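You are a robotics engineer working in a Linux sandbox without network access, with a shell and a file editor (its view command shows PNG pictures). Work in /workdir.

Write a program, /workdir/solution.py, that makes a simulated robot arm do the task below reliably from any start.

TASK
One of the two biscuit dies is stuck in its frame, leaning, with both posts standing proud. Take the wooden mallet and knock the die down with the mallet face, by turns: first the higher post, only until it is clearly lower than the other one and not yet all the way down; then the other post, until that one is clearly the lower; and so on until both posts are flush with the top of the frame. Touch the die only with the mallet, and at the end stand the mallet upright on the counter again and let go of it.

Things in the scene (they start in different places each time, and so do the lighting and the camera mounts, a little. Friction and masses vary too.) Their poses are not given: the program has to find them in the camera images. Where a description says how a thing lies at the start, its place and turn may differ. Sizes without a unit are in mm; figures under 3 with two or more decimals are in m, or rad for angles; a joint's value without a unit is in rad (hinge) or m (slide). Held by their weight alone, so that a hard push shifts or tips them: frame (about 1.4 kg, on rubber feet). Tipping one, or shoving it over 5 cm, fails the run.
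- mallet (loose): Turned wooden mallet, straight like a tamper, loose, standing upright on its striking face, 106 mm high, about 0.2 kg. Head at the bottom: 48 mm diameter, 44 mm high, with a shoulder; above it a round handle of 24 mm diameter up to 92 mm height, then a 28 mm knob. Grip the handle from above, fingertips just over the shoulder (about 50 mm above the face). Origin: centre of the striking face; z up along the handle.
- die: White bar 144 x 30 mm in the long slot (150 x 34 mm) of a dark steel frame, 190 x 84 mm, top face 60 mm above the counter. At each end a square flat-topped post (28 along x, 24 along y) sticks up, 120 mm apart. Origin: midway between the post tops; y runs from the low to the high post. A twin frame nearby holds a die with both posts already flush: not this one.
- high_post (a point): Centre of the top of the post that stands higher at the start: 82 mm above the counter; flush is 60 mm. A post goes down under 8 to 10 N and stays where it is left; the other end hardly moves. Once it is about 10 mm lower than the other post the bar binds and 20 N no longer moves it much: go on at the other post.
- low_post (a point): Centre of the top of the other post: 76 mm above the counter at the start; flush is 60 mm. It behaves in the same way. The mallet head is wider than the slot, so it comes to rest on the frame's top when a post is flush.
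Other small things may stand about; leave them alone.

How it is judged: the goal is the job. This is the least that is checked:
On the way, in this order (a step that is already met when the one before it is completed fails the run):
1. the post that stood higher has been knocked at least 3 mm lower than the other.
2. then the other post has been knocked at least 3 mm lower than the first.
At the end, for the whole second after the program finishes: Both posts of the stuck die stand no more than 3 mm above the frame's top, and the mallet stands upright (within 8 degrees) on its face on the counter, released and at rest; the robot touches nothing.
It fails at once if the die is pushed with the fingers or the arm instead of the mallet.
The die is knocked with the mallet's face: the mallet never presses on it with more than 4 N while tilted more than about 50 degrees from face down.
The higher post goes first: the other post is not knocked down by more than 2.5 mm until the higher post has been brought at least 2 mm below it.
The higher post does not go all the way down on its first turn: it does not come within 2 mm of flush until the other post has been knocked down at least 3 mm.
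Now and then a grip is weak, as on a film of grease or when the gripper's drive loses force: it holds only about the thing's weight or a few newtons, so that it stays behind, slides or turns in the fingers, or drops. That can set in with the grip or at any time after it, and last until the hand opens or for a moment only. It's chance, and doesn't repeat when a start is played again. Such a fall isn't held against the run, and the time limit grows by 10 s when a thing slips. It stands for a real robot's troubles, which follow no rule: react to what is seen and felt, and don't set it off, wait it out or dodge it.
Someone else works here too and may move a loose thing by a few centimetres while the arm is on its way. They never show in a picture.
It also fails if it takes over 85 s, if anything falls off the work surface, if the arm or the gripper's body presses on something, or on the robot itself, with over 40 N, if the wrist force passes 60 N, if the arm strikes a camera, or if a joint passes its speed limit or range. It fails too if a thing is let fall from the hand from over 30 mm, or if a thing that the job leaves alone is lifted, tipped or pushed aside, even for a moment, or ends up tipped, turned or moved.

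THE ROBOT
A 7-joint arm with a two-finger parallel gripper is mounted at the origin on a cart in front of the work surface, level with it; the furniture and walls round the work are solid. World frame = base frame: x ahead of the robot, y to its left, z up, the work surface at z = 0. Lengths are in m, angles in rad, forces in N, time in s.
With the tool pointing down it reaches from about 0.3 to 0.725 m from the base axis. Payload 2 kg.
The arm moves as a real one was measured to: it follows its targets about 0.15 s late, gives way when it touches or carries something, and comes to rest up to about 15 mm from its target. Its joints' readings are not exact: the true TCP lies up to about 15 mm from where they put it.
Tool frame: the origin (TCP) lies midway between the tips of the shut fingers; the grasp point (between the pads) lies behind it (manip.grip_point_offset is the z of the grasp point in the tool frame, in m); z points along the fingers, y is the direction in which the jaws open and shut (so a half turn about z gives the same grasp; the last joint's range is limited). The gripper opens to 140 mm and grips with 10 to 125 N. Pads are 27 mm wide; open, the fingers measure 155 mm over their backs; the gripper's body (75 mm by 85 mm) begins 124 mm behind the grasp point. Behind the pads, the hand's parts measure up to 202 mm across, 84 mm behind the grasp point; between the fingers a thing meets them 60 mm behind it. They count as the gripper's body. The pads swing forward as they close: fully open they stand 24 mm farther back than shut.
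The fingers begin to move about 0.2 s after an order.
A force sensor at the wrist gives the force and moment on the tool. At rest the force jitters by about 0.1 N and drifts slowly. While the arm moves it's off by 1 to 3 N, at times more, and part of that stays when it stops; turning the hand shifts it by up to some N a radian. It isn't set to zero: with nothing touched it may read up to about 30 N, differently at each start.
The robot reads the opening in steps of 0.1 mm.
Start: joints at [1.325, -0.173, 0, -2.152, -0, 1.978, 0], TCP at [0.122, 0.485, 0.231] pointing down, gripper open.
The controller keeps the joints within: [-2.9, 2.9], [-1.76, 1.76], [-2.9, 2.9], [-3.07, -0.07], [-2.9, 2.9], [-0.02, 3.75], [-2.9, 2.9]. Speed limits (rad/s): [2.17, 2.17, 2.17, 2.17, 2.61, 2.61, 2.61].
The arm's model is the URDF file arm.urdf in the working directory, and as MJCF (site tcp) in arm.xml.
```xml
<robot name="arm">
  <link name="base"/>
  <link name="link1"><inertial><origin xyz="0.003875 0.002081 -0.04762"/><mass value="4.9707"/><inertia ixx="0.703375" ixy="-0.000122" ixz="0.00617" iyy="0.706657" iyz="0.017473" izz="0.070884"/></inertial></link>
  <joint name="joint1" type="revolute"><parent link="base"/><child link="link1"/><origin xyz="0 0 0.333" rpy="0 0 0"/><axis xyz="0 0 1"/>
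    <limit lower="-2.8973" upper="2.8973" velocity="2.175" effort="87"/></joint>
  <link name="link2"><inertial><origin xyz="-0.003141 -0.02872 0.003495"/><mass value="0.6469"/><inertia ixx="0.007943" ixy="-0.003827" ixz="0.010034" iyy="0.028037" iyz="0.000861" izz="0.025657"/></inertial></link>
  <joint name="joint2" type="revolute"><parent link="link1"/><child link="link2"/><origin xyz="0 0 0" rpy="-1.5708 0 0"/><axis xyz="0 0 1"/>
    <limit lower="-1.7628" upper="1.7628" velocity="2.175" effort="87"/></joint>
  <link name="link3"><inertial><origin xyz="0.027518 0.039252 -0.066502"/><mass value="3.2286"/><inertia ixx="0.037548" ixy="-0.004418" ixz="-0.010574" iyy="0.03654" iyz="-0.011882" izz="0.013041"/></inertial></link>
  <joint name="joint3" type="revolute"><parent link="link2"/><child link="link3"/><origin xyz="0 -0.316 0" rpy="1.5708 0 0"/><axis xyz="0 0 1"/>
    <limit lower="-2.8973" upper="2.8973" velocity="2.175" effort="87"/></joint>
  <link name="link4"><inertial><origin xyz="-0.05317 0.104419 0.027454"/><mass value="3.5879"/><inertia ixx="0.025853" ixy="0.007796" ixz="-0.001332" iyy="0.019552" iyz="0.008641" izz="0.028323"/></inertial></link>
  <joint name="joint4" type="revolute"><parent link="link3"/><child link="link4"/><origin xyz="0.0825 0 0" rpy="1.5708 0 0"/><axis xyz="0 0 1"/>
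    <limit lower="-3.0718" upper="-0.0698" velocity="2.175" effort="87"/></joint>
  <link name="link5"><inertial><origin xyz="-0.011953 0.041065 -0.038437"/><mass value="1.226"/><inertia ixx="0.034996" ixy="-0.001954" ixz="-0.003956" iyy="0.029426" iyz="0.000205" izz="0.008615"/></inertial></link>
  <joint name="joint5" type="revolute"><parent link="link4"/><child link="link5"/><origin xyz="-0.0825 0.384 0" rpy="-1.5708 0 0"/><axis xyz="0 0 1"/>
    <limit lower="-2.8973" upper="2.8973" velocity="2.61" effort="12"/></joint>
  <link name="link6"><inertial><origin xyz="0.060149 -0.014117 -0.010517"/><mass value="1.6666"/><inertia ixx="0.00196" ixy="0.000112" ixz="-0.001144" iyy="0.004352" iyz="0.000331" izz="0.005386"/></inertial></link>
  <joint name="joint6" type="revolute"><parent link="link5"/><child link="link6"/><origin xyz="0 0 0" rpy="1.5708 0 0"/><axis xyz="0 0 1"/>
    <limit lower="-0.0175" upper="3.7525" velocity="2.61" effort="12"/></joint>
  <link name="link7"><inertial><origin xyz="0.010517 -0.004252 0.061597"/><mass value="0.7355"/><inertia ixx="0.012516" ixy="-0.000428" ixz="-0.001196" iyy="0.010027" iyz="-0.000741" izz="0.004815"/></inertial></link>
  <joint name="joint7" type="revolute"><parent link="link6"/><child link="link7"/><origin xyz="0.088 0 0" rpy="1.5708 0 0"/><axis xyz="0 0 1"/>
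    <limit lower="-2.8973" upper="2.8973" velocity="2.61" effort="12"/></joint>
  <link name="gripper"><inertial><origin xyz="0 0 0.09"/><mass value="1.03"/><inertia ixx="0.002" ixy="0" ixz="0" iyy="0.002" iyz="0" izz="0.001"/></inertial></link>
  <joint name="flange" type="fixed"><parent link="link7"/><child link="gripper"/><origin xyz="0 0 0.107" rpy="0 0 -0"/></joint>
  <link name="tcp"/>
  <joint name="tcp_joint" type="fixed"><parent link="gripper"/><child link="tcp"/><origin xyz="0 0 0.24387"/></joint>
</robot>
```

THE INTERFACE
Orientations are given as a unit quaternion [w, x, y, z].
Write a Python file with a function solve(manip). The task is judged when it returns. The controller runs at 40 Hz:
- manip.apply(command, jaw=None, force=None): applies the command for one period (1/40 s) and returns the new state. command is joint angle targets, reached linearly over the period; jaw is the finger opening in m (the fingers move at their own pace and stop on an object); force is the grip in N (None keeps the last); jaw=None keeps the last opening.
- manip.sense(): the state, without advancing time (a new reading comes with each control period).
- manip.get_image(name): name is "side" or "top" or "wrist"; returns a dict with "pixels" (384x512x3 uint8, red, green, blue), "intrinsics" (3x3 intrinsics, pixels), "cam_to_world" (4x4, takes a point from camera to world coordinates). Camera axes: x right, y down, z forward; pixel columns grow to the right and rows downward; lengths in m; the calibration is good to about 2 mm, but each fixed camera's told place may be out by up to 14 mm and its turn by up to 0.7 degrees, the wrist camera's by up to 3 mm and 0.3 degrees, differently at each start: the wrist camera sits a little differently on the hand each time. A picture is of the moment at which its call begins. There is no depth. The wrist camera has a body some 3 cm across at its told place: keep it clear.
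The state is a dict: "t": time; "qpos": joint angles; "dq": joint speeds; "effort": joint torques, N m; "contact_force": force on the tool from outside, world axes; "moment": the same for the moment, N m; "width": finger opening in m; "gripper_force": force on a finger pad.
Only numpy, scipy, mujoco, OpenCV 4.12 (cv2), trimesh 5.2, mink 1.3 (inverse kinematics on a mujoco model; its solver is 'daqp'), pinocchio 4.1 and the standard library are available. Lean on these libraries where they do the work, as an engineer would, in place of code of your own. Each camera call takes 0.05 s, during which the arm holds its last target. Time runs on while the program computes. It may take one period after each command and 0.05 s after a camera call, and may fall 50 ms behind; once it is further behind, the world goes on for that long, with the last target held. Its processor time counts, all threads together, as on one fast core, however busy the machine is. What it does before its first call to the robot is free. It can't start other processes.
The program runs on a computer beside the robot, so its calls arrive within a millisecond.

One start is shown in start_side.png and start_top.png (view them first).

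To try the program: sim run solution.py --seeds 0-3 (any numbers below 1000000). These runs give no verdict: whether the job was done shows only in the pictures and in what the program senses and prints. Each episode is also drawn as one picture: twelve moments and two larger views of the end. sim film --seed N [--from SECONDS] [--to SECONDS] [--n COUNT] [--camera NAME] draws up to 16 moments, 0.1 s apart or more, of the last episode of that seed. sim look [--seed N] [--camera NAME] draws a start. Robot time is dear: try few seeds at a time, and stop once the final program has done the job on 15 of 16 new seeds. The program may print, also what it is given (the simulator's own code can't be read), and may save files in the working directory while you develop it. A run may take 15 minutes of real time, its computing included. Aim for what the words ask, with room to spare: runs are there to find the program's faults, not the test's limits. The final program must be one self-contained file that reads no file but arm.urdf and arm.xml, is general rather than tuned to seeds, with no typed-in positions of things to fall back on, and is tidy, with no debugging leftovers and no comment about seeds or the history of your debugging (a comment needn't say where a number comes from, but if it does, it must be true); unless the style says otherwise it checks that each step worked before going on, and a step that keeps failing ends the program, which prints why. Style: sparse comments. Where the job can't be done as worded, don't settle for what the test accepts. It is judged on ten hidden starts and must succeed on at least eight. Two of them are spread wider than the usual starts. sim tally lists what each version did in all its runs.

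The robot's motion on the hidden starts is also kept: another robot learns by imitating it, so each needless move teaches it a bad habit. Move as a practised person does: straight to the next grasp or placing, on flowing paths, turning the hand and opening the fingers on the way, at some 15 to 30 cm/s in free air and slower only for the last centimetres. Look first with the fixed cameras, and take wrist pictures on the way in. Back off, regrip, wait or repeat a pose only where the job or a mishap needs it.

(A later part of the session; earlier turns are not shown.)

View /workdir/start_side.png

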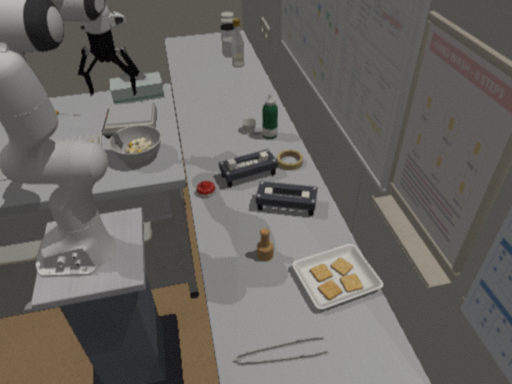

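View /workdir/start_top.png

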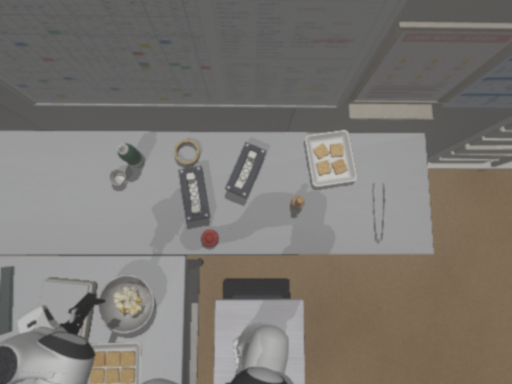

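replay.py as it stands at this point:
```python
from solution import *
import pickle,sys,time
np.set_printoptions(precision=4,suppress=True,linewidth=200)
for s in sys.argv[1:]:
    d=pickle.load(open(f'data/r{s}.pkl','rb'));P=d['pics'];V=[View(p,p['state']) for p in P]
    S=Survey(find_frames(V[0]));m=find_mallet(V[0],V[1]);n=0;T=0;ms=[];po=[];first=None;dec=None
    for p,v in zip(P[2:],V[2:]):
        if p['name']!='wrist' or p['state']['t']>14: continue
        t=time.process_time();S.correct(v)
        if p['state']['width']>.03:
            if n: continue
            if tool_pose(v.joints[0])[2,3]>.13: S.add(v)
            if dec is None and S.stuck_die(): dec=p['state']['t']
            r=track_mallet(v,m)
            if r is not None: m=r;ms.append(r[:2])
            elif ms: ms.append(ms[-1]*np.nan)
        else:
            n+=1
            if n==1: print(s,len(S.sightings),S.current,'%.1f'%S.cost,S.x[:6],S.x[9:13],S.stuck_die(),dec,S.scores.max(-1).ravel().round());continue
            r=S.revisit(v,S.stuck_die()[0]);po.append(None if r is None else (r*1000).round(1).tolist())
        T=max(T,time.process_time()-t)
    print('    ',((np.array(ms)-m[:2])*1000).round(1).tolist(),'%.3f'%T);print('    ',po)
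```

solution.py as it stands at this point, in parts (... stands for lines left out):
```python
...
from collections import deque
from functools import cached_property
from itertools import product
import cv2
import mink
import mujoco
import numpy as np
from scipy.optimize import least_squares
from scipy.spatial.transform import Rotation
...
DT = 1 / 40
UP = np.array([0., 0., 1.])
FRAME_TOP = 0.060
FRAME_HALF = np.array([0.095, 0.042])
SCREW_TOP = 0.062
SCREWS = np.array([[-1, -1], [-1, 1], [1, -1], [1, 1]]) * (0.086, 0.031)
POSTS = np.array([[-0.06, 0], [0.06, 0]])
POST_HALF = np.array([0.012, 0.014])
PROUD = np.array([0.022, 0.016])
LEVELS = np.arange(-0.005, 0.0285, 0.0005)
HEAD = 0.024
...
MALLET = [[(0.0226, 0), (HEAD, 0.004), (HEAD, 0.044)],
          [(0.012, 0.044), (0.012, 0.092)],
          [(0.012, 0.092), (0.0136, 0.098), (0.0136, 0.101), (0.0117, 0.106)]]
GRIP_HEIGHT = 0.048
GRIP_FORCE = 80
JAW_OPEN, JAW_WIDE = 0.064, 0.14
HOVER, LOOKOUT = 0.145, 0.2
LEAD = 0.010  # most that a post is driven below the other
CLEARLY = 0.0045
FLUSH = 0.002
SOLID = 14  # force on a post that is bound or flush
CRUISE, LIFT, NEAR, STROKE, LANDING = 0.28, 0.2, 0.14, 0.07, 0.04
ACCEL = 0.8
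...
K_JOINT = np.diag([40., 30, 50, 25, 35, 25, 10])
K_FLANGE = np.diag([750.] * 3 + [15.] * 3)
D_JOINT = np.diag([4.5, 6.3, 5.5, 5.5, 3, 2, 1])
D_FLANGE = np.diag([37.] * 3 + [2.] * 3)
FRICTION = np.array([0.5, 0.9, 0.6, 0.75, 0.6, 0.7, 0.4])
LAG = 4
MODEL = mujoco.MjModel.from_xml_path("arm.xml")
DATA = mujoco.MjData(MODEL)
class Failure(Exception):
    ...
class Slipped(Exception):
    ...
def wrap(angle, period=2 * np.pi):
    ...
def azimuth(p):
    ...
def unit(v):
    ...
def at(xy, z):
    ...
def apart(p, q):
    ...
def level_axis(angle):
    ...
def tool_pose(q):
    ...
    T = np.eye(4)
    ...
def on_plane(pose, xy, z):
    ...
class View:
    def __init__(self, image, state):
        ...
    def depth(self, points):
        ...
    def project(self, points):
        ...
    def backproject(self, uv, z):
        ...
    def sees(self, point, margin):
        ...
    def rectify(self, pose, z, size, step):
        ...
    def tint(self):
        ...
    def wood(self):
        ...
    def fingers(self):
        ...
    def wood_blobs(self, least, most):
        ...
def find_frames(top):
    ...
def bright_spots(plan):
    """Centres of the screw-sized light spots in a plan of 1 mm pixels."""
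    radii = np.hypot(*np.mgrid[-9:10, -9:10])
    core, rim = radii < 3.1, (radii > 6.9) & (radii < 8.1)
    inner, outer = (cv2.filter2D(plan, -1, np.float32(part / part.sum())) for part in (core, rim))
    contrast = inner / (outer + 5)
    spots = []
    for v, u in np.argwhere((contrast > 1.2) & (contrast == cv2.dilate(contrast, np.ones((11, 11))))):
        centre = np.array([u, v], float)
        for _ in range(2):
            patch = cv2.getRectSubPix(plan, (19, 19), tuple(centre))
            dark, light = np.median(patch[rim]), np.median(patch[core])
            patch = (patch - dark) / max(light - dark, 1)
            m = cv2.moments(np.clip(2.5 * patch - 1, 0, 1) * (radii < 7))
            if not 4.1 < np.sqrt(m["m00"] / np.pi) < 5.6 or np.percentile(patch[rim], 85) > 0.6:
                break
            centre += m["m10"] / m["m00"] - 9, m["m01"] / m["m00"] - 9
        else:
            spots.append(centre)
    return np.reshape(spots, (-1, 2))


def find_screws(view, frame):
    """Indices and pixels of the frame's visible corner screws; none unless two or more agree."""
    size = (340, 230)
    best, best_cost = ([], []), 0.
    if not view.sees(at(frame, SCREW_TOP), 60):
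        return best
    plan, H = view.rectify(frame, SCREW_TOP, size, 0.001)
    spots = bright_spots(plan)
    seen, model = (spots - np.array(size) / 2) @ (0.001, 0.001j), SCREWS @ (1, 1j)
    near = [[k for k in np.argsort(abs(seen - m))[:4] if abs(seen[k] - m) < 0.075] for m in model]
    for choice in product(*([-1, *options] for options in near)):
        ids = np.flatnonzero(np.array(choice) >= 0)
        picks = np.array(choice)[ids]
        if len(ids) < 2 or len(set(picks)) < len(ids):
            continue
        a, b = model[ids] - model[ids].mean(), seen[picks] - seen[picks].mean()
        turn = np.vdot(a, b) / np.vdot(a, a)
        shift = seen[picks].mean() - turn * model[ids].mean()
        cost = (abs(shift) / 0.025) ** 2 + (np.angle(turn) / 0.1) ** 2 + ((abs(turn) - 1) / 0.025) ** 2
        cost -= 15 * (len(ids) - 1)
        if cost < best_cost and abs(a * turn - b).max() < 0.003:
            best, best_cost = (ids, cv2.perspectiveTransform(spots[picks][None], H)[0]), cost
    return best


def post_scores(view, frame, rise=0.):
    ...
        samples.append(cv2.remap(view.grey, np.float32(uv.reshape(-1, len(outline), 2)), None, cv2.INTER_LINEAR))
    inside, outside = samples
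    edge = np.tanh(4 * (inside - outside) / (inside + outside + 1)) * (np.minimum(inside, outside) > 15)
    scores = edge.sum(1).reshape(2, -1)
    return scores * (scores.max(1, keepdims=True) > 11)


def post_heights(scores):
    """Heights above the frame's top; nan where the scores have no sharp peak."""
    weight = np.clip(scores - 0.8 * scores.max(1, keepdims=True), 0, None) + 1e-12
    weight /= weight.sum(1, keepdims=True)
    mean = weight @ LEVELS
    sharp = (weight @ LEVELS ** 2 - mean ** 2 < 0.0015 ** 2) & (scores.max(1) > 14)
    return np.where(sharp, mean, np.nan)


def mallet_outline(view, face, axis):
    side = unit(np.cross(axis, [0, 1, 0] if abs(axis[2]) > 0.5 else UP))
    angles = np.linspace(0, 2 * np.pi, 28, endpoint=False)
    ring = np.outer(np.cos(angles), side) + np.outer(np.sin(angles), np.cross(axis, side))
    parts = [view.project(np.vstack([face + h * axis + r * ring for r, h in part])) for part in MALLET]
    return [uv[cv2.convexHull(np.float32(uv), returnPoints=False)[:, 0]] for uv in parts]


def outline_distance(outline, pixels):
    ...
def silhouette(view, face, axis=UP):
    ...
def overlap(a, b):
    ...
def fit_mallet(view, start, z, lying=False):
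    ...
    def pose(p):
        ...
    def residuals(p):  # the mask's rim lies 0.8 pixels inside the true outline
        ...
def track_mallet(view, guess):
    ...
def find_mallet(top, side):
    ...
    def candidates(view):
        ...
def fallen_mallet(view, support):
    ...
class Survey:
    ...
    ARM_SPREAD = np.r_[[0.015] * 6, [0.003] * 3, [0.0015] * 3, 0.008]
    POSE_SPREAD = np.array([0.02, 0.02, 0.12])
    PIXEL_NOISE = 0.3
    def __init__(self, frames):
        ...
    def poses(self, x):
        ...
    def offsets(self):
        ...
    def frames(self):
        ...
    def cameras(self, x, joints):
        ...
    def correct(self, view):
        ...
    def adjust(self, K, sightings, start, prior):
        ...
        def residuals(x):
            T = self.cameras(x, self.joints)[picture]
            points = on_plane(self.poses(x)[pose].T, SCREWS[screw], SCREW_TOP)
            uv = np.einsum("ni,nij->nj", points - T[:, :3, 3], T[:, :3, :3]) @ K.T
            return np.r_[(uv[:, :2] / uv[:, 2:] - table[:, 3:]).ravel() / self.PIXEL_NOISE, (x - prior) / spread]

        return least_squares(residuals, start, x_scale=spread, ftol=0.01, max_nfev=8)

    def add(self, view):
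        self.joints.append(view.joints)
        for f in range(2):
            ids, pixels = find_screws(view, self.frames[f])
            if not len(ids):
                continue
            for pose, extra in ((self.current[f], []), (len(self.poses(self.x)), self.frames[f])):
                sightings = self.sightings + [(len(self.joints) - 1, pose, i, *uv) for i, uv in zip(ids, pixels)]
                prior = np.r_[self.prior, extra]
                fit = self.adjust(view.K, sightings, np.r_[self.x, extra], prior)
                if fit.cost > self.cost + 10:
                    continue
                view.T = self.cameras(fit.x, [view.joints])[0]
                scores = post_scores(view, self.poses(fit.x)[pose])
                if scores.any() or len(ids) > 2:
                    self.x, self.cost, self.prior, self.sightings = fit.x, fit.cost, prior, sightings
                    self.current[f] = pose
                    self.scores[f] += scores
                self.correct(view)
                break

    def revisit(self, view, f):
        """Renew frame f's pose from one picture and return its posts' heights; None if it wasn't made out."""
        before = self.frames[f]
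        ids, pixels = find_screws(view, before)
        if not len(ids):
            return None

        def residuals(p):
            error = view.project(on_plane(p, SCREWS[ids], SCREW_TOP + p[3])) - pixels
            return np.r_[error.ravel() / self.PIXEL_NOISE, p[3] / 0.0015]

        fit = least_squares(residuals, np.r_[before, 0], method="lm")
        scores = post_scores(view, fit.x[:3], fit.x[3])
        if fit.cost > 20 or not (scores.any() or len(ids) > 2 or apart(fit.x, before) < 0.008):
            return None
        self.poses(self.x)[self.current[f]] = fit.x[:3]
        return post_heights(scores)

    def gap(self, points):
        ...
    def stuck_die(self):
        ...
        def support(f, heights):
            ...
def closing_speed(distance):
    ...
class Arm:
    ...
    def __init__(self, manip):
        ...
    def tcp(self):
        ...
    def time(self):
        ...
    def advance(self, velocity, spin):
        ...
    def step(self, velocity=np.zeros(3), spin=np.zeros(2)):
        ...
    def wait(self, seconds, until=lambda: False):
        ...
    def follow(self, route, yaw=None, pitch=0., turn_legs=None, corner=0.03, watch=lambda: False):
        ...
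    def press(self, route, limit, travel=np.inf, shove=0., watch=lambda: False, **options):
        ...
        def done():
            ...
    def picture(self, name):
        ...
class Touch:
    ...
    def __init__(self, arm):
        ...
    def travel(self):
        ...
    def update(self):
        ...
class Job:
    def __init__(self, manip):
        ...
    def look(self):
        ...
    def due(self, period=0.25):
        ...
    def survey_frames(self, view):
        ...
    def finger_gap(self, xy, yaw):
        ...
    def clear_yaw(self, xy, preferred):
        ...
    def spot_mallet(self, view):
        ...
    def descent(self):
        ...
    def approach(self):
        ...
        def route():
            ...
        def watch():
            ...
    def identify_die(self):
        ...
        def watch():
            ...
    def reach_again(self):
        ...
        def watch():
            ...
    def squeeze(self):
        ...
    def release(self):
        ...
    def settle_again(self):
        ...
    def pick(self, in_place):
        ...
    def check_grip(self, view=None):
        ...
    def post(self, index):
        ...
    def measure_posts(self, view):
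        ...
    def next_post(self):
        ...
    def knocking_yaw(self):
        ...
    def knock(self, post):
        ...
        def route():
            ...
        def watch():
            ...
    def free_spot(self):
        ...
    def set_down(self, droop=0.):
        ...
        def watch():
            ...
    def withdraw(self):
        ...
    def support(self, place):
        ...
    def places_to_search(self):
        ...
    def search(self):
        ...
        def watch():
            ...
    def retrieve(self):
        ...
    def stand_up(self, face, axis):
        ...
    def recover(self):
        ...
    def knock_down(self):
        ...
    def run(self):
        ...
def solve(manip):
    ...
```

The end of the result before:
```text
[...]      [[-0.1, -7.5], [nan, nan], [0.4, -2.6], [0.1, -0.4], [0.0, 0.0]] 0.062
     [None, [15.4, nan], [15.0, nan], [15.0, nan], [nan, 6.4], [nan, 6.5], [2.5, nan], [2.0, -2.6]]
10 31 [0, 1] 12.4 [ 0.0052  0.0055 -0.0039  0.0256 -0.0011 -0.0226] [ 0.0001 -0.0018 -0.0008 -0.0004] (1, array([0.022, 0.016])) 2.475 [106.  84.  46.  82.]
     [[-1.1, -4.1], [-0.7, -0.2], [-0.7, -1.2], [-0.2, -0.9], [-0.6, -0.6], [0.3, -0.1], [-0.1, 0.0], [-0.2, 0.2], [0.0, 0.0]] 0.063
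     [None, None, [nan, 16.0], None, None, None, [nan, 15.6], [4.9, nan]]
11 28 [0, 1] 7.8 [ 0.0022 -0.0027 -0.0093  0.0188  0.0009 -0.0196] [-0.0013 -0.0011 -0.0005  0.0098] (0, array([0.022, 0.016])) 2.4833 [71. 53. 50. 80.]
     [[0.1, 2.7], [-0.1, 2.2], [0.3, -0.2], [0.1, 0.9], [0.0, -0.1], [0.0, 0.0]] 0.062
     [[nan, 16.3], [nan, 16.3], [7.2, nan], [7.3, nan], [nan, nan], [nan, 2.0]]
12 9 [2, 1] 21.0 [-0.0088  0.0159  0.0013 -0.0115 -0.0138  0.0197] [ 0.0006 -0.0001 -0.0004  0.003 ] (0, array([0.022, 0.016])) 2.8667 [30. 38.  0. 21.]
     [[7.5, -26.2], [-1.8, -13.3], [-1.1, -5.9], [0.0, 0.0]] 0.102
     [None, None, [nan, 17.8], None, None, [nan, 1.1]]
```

```bash
cd /workdir; cat > t6.py <<'E'
from solution import *
import pickle,sys
np.set_printoptions(precision=4,suppress=True,linewidth=200)
d=pickle.load(open(f'data/r{sys.argv[1]}.pkl','rb'));P=d['pics'];V=[View(p,p['state']) for p in P]
S=Survey(find_frames(V[0]));o=[]
for v in V[2:14]:
    S.correct(v);im=v.rgb.copy()
    for f in S.frames:
        for u in v.project(on_plane(f,SCREWS,SCREW_TOP)): cv2.circle(im,tuple(np.int32(u).tolist()),3,(255,255,0),1)
        for u in find_screws(v,f)[1]: cv2.circle(im,tuple(np.int32(u).tolist()),7,(255,0,0),1)
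    S.add(v);print(S.frames.ravel(),'%.1f'%S.cost,len(S.sightings),S.x[:6],S.scores.max(-1).ravel());o.append(im)
cv2.imwrite('pics/w.png',np.vstack([np.hstack(o[i:i+4]) for i in(0,4,8)])[...,::-1])
E
python t6.py 12
```

View /workdir/pics/w.png

```text
[0.451  0.27   2.8798 0.583  0.087  2.2253] 0.0 0 [0. 0. 0. 0. 0. 0.] [0. 0. 0. 0.]
[0.451  0.27   2.8798 0.583  0.087  2.2253] 0.0 0 [0. 0. 0. 0. 0. 0.] [0. 0. 0. 0.]
[0.4716 0.2678 2.9521 0.583  0.087  2.2253] 1.2 2 [-0.0094  0.0041  0.0079 -0.0028  0.0028  0.0025] [ 0.     12.7767  0.      0.    ]
[0.4716 0.2678 2.9521 0.583  0.087  2.2253] 1.2 2 [-0.0094  0.0041  0.0079 -0.0028  0.0028  0.0025] [ 0.     12.7767  0.      0.    ]
[0.4716 0.2678 2.9521 0.583  0.087  2.2253] 1.2 2 [-0.0094  0.0041  0.0079 -0.0028  0.0028  0.0025] [ 0.     12.7767  0.      0.    ]
[0.4729 0.2591 2.9788 0.5988 0.062  2.3161] 7.8 4 [ 0.0017  0.021  -0.0056 -0.0324 -0.0051  0.0025] [ 0.     12.7767  0.     21.2398]
[0.4525 0.2507 2.8437 0.6021 0.0648 2.2975] 13.9 6 [-0.0051  0.0137  0.0041 -0.0148 -0.0118  0.0024] [13.324  30.043   0.     21.2398]
[0.4535 0.2539 2.8371 0.5976 0.0635 2.281 ] 21.0 9 [-0.0088  0.0159  0.0013 -0.0115 -0.0138  0.0197] [30.0239 37.8283  0.     21.2398]
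[0.4535 0.2539 2.8371 0.5976 0.0635 2.281 ] 21.0 9 [-0.0088  0.0159  0.0013 -0.0115 -0.0138  0.0197] [30.0239 37.8283  0.     21.2398]
[0.4535 0.2539 2.8371 0.5976 0.0635 2.281 ] 21.0 9 [-0.0088  0.0159  0.0013 -0.0115 -0.0138  0.0197] [30.0239 37.8283  0.     21.2398]
[0.4535 0.2539 2.8371 0.5976 0.0635 2.281 ] 21.0 9 [-0.0088  0.0159  0.0013 -0.0115 -0.0138  0.0197] [30.0239 37.8283  0.     21.2398]
[0.4535 0.2539 2.8371 0.5976 0.0635 2.281 ] 21.0 9 [-0.0088  0.0159  0.0013 -0.0115 -0.0138  0.0197] [30.0239 37.8283  0.     21.2398]
```

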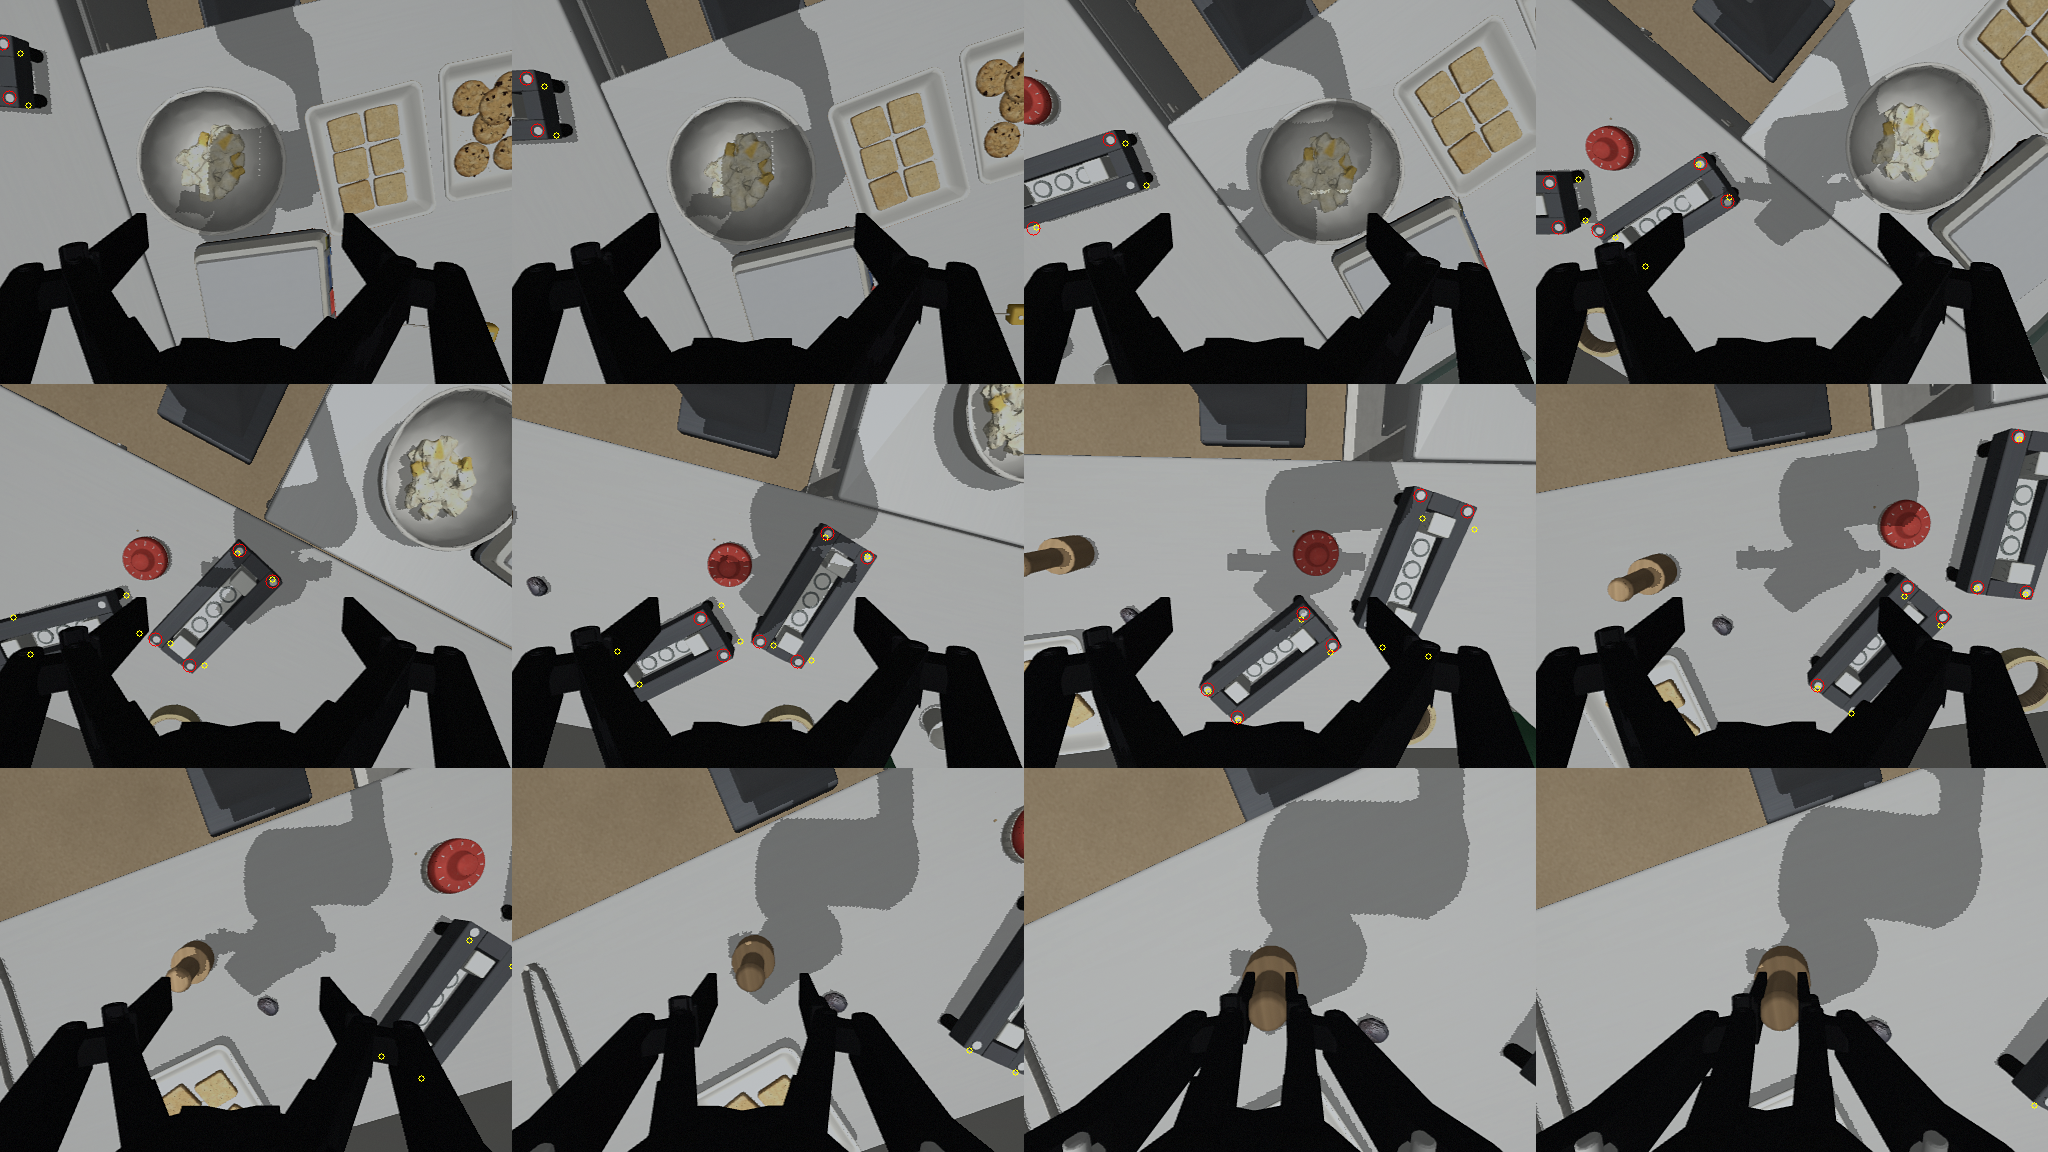

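```bash
cd /workdir; cat > ed.py <<'E'
s=open('work.py').read()
def rep(a,b):
    global s
    assert s.count(a)==1,(s.count(a),a)
    s=s.replace(a,b)
def between(a,b,new):
    global s
    i=s.index(a);j=s.index(b,i);s=s[:i]+new+s[j:]
def save():
    open('work.py','w').write(s);open('solution.py','w').write(''.join(l for l in s.splitlines(True) if not l.endswith('#D\n')))
E
python - <<'E'
exec(open('ed.py').read())
between("    def add(self, view):","    def revisit(",'''    def add(self, view):
        """Take in a picture. Two screws may add to a pose, but it takes three to set one up."""
        self.joints.append(view.joints)
        for f in range(2):
            ids, pixels = find_screws(view, self.frames[f])
            options = []
            if len(ids) > 2 or len(ids) and any(row[1] == self.current[f] for row in self.sightings):
                options.append((self.current[f], []))
            if len(ids) > 2:
                options.append((len(self.poses(self.x)), self.frames[f]))
            for pose, extra in options:
                sightings = self.sightings + [(len(self.joints) - 1, pose, i, *uv) for i, uv in zip(ids, pixels)]
                prior = np.r_[self.prior, extra]
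                fit = self.adjust(view.K, sightings, np.r_[self.x, extra], prior)
                if fit.cost < self.cost + 4 * len(ids) - 2:
                    self.x, self.cost, self.prior, self.sightings = fit.x, fit.cost, prior, sightings
                    self.current[f] = pose
                    self.scores[f] += post_scores(self.correct(view), self.frames[f])
                    break

''')
rep("not (scores.any() or len(ids) > 2","not (scores.max() > 17 or len(ids) > 2")
rep("        return post_heights(scores)\n","""        posts = on_plane(fit.x, POSTS, FRAME_TOP) - view.T[:3, 3]
        slanted = np.hypot(posts[:, 0], posts[:, 1]) > 0.27 * abs(posts[:, 2])
        weight = np.clip(scores - 0.85 * scores.max(1, keepdims=True), 0, None) + 1e-12
        return np.where(slanted & (scores.max(1) > 14), weight @ LEVELS / weight.sum(1), np.nan)
""")
rep('''and return its posts' heights; None if it wasn't made out."""''','''and return its posts' heights; None if it wasn't made out.

        A post that is hidden, or seen from too straight above to tell, has the height nan."""''')
between("def post_heights(","def mallet_outline","")
rep("    spots = bright_spots(plan)\n","""    spots = [s for s in bright_spots(plan) if view.sees(on_plane(frame, (s - middle) / 1000, SCREW_TOP), -7)]
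""")
rep("    size = (340, 230)\n","    size, middle = (340, 230), np.array([170, 115])\n")
rep("(spots - np.array(size) / 2) @ (0.001, 0.001j)","(np.reshape(spots, (-1, 2)) - middle) @ (0.001, 0.001j)")
rep("spots[picks][None]","np.array(spots)[picks][None]")
rep("    return np.reshape(spots, (-1, 2))\n","    return spots\n")
save()
E
OMP_NUM_THREADS=1 OPENBLAS_NUM_THREADS=1 python replay.py 0 1 2 3 4 5 6 7 8 9 10 11 12
```

```text
0 34 [0, 1] 11.7 [ 0.0059 -0.0043 -0.006   0.0277 -0.002  -0.0272] [-0.0008 -0.0007 -0.0001 -0.002 ] (0, array([0.022, 0.016])) 2.225 [ 91.  86. 125. 127.]
     [[-0.1, 0.5], [0.2, 1.2], [0.3, 1.7], [-0.2, 0.5], [-0.1, 0.6], [-0.0, 0.1], [0.0, 0.0]] 0.057
     [[22.0, 15.7], [nan, 15.8], [6.5, nan], [nan, 2.0], [nan, 1.7], [0.8, 0.9], [0.6, nan]]
1 31 [0, 1] 5.4 [ 0.0035  0.0028 -0.0097  0.0238  0.0027 -0.0198] [ 0.     -0.0006 -0.0002  0.    ] (0, array([0.022, 0.016])) 1.325 [75. 65. 83. 92.]
     [[-1.1, -0.9], [-0.8, 1.4], [-0.3, 0.1], [-0.1, -0.2], [0.0, 0.0]] 0.060
     [None, [nan, nan], [nan, 15.2], [nan, 15.4], [nan, 15.5], [4.4, nan], [5.3, -0.4], [nan, 0.9]]
2 20 [2, 1] 3.8 [ 0.0021 -0.0034 -0.0081  0.0169  0.0002 -0.0207] [-0.0003 -0.0002 -0.0001  0.0021] (0, array([0.022, 0.016])) 2.4833 [69. 96. 44. 25.]
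     [[-2.7, -2.3], [-1.8, -1.3], [-1.2, -1.4], [-0.6, -0.1], [-0.2, -0.1], [0.0, 0.0]] 0.066
     [None, [22.5, 15.5], [6.6, nan], [6.3, nan], [nan, 1.0], [nan, 1.8]]
3 23 [0, 1] 5.4 [ 0.0053 -0.0081 -0.0087  0.025   0.0021 -0.0239] [-0.0008 -0.0001  0.0002 -0.0006] (1, array([0.016, 0.022])) 2.075 [97. 67. 64. 45.]
     [[-1.4, -4.0], [-0.5, -1.1], [-0.0, -0.2], [0.1, -0.0], [0.0, 0.0]] 0.066
     [None, [15.6, 21.6], [15.2, nan], [16.9, nan], [-1.1, nan], [nan, -0.8]]
4 18 [0, 1] 3.4 [ 0.003  -0.0035 -0.004   0.0222 -0.0023 -0.0198] [-0.0004 -0.0001  0.      0.0034] (1, array([0.022, 0.016])) 2.4833 [52. 68. 35. 47.]
     [[-0.7, -1.2], [-0.5, -0.7], [0.0, 0.7], [0.0, 0.0]] 0.060
     [None, [22.0, 15.7], [nan, 15.1], [nan, 15.8], [nan, 15.4], [nan, 15.4], [4.5, nan], [4.8, nan], [nan, 0.2]]
5 21 [0, 1] 3.5 [ 0.0107 -0.003   0.0017  0.0204 -0.0002 -0.0233] [-0.0006  0.0002  0.      0.0005] (0, array([0.016, 0.022])) 1.6917 [91. 61. 24. 35.]
     [[-0.9, -1.9], [-0.6, -1.5], [0.2, 0.1], [-0.2, -0.1], [0.0, 0.0]] 0.076
     [None, [15.7, 21.6], [nan, nan], [nan, 5.5], [-0.3, 5.4], [nan, nan], [nan, -2.0], [nan, -2.0], [nan, -1.6]]
6 26 [0, 1] 3.8 [ 0.0052 -0.0091 -0.0115  0.0205  0.0062 -0.0209] [-0.0006 -0.0001  0.0003  0.001 ] (1, array([0.016, 0.022])) 2.1167 [75. 73. 80. 72.]
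     [[0.5, 0.7], [0.5, 1.1], [0.3, 0.3], [0.0, 0.0]] 0.063
     [None, [15.2, 21.9], [14.6, 21.5], [15.7, 6.8], [0.4, 7.8], [nan, -4.4]]
7 21 [0, 1] 5.9 [ 0.005  -0.0007 -0.0085  0.0223  0.0029 -0.0182] [-0.0003 -0.0005  0.0002  0.0008] (1, array([0.016, 0.022])) 1.3583 [97. 89. 55. 49.]
     [[-0.6, -0.3], [0.3, 0.4], [0.3, 0.4], [0.0, 0.0]] 0.050
     [None, None, [nan, nan], [16.4, 6.4], [-0.1, 7.1], None]
8 25 [0, 1] 4.7 [ 0.004  -0.0046 -0.0085  0.0182  0.0018 -0.019 ] [-0.0008 -0.0006  0.0002  0.005 ] (0, array([0.016, 0.022])) 2.4833 [47. 54. 78. 72.]
     [[1.7, -2.4], [1.2, 0.9], [0.3, 0.5], [-0.1, -0.0], [0.0, 0.0]] 0.060
     [[15.7, 21.9], None, [nan, nan], [nan, nan], [16.3, nan], [-0.2, nan], None]
9 26 [0, 1] 5.7 [ 0.0051  0.0091 -0.01    0.0208  0.0082 -0.0231] [-0.001  -0.0007  0.0001  0.0053] (1, array([0.016, 0.022])) 2.0417 [87. 99. 65. 58.]
     [[-3.2, -8.4], [nan, nan], [0.1, -3.0], [0.1, -0.4], [0.0, 0.0]] 0.056
     [None, [15.4, nan], [15.0, nan], [15.0, nan], [16.0, 6.4], [0.0, 6.5], [2.6, nan], [2.0, nan]]
10 23 [0, 1] 11.0 [ 0.005   0.0043 -0.0029  0.0246 -0.0022 -0.0201] [-0.0001 -0.0016 -0.0003 -0.0004] (1, array([0.022, 0.016])) 2.85 [65. 84. 46. 47.]
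     [[-1.4, -4.7], [-1.6, -2.5], [-1.4, -1.8], [-0.4, -1.0], [-0.9, -0.0], [0.2, -0.2], [-0.2, -0.1], [-0.2, 0.1], [0.0, 0.0]] 0.050
     [None, None, [nan, 16.1], None, None, None, [nan, 15.6], [5.0, nan]]
11 17 [0, 1] 6.9 [ 0.0017 -0.0024 -0.0098  0.0195  0.0013 -0.0207] [-0.0015 -0.0007 -0.0004  0.0098] (0, array([0.022, 0.016])) 2.4833 [71. 38. 17. 17.]
     [[3.2, -7.2], [-2.9, 1.9], [1.9, -0.9], [0.7, 2.2], [0.0, 0.0], [0.0, 0.0]] 0.053
     [[nan, 16.3], [nan, 16.3], [7.4, 16.5], [7.4, 1.3], [nan, 0.3], [nan, 2.0]]
12 23 [0, 1] 6.8 [ 0.0058 -0.0001 -0.0113  0.0253  0.0075 -0.0256] [-0.0006  0.0003  0.0004  0.0014] (0, array([0.022, 0.016])) 1.7417 [100.  93.  53.  36.]
     [[-0.0, -1.5], [0.3, 0.4], [0.3, 0.3], [0.0, 0.0]] 0.070
     [None, None, [nan, 15.9], [5.0, nan], [6.0, nan], [nan, 0.5]]
```

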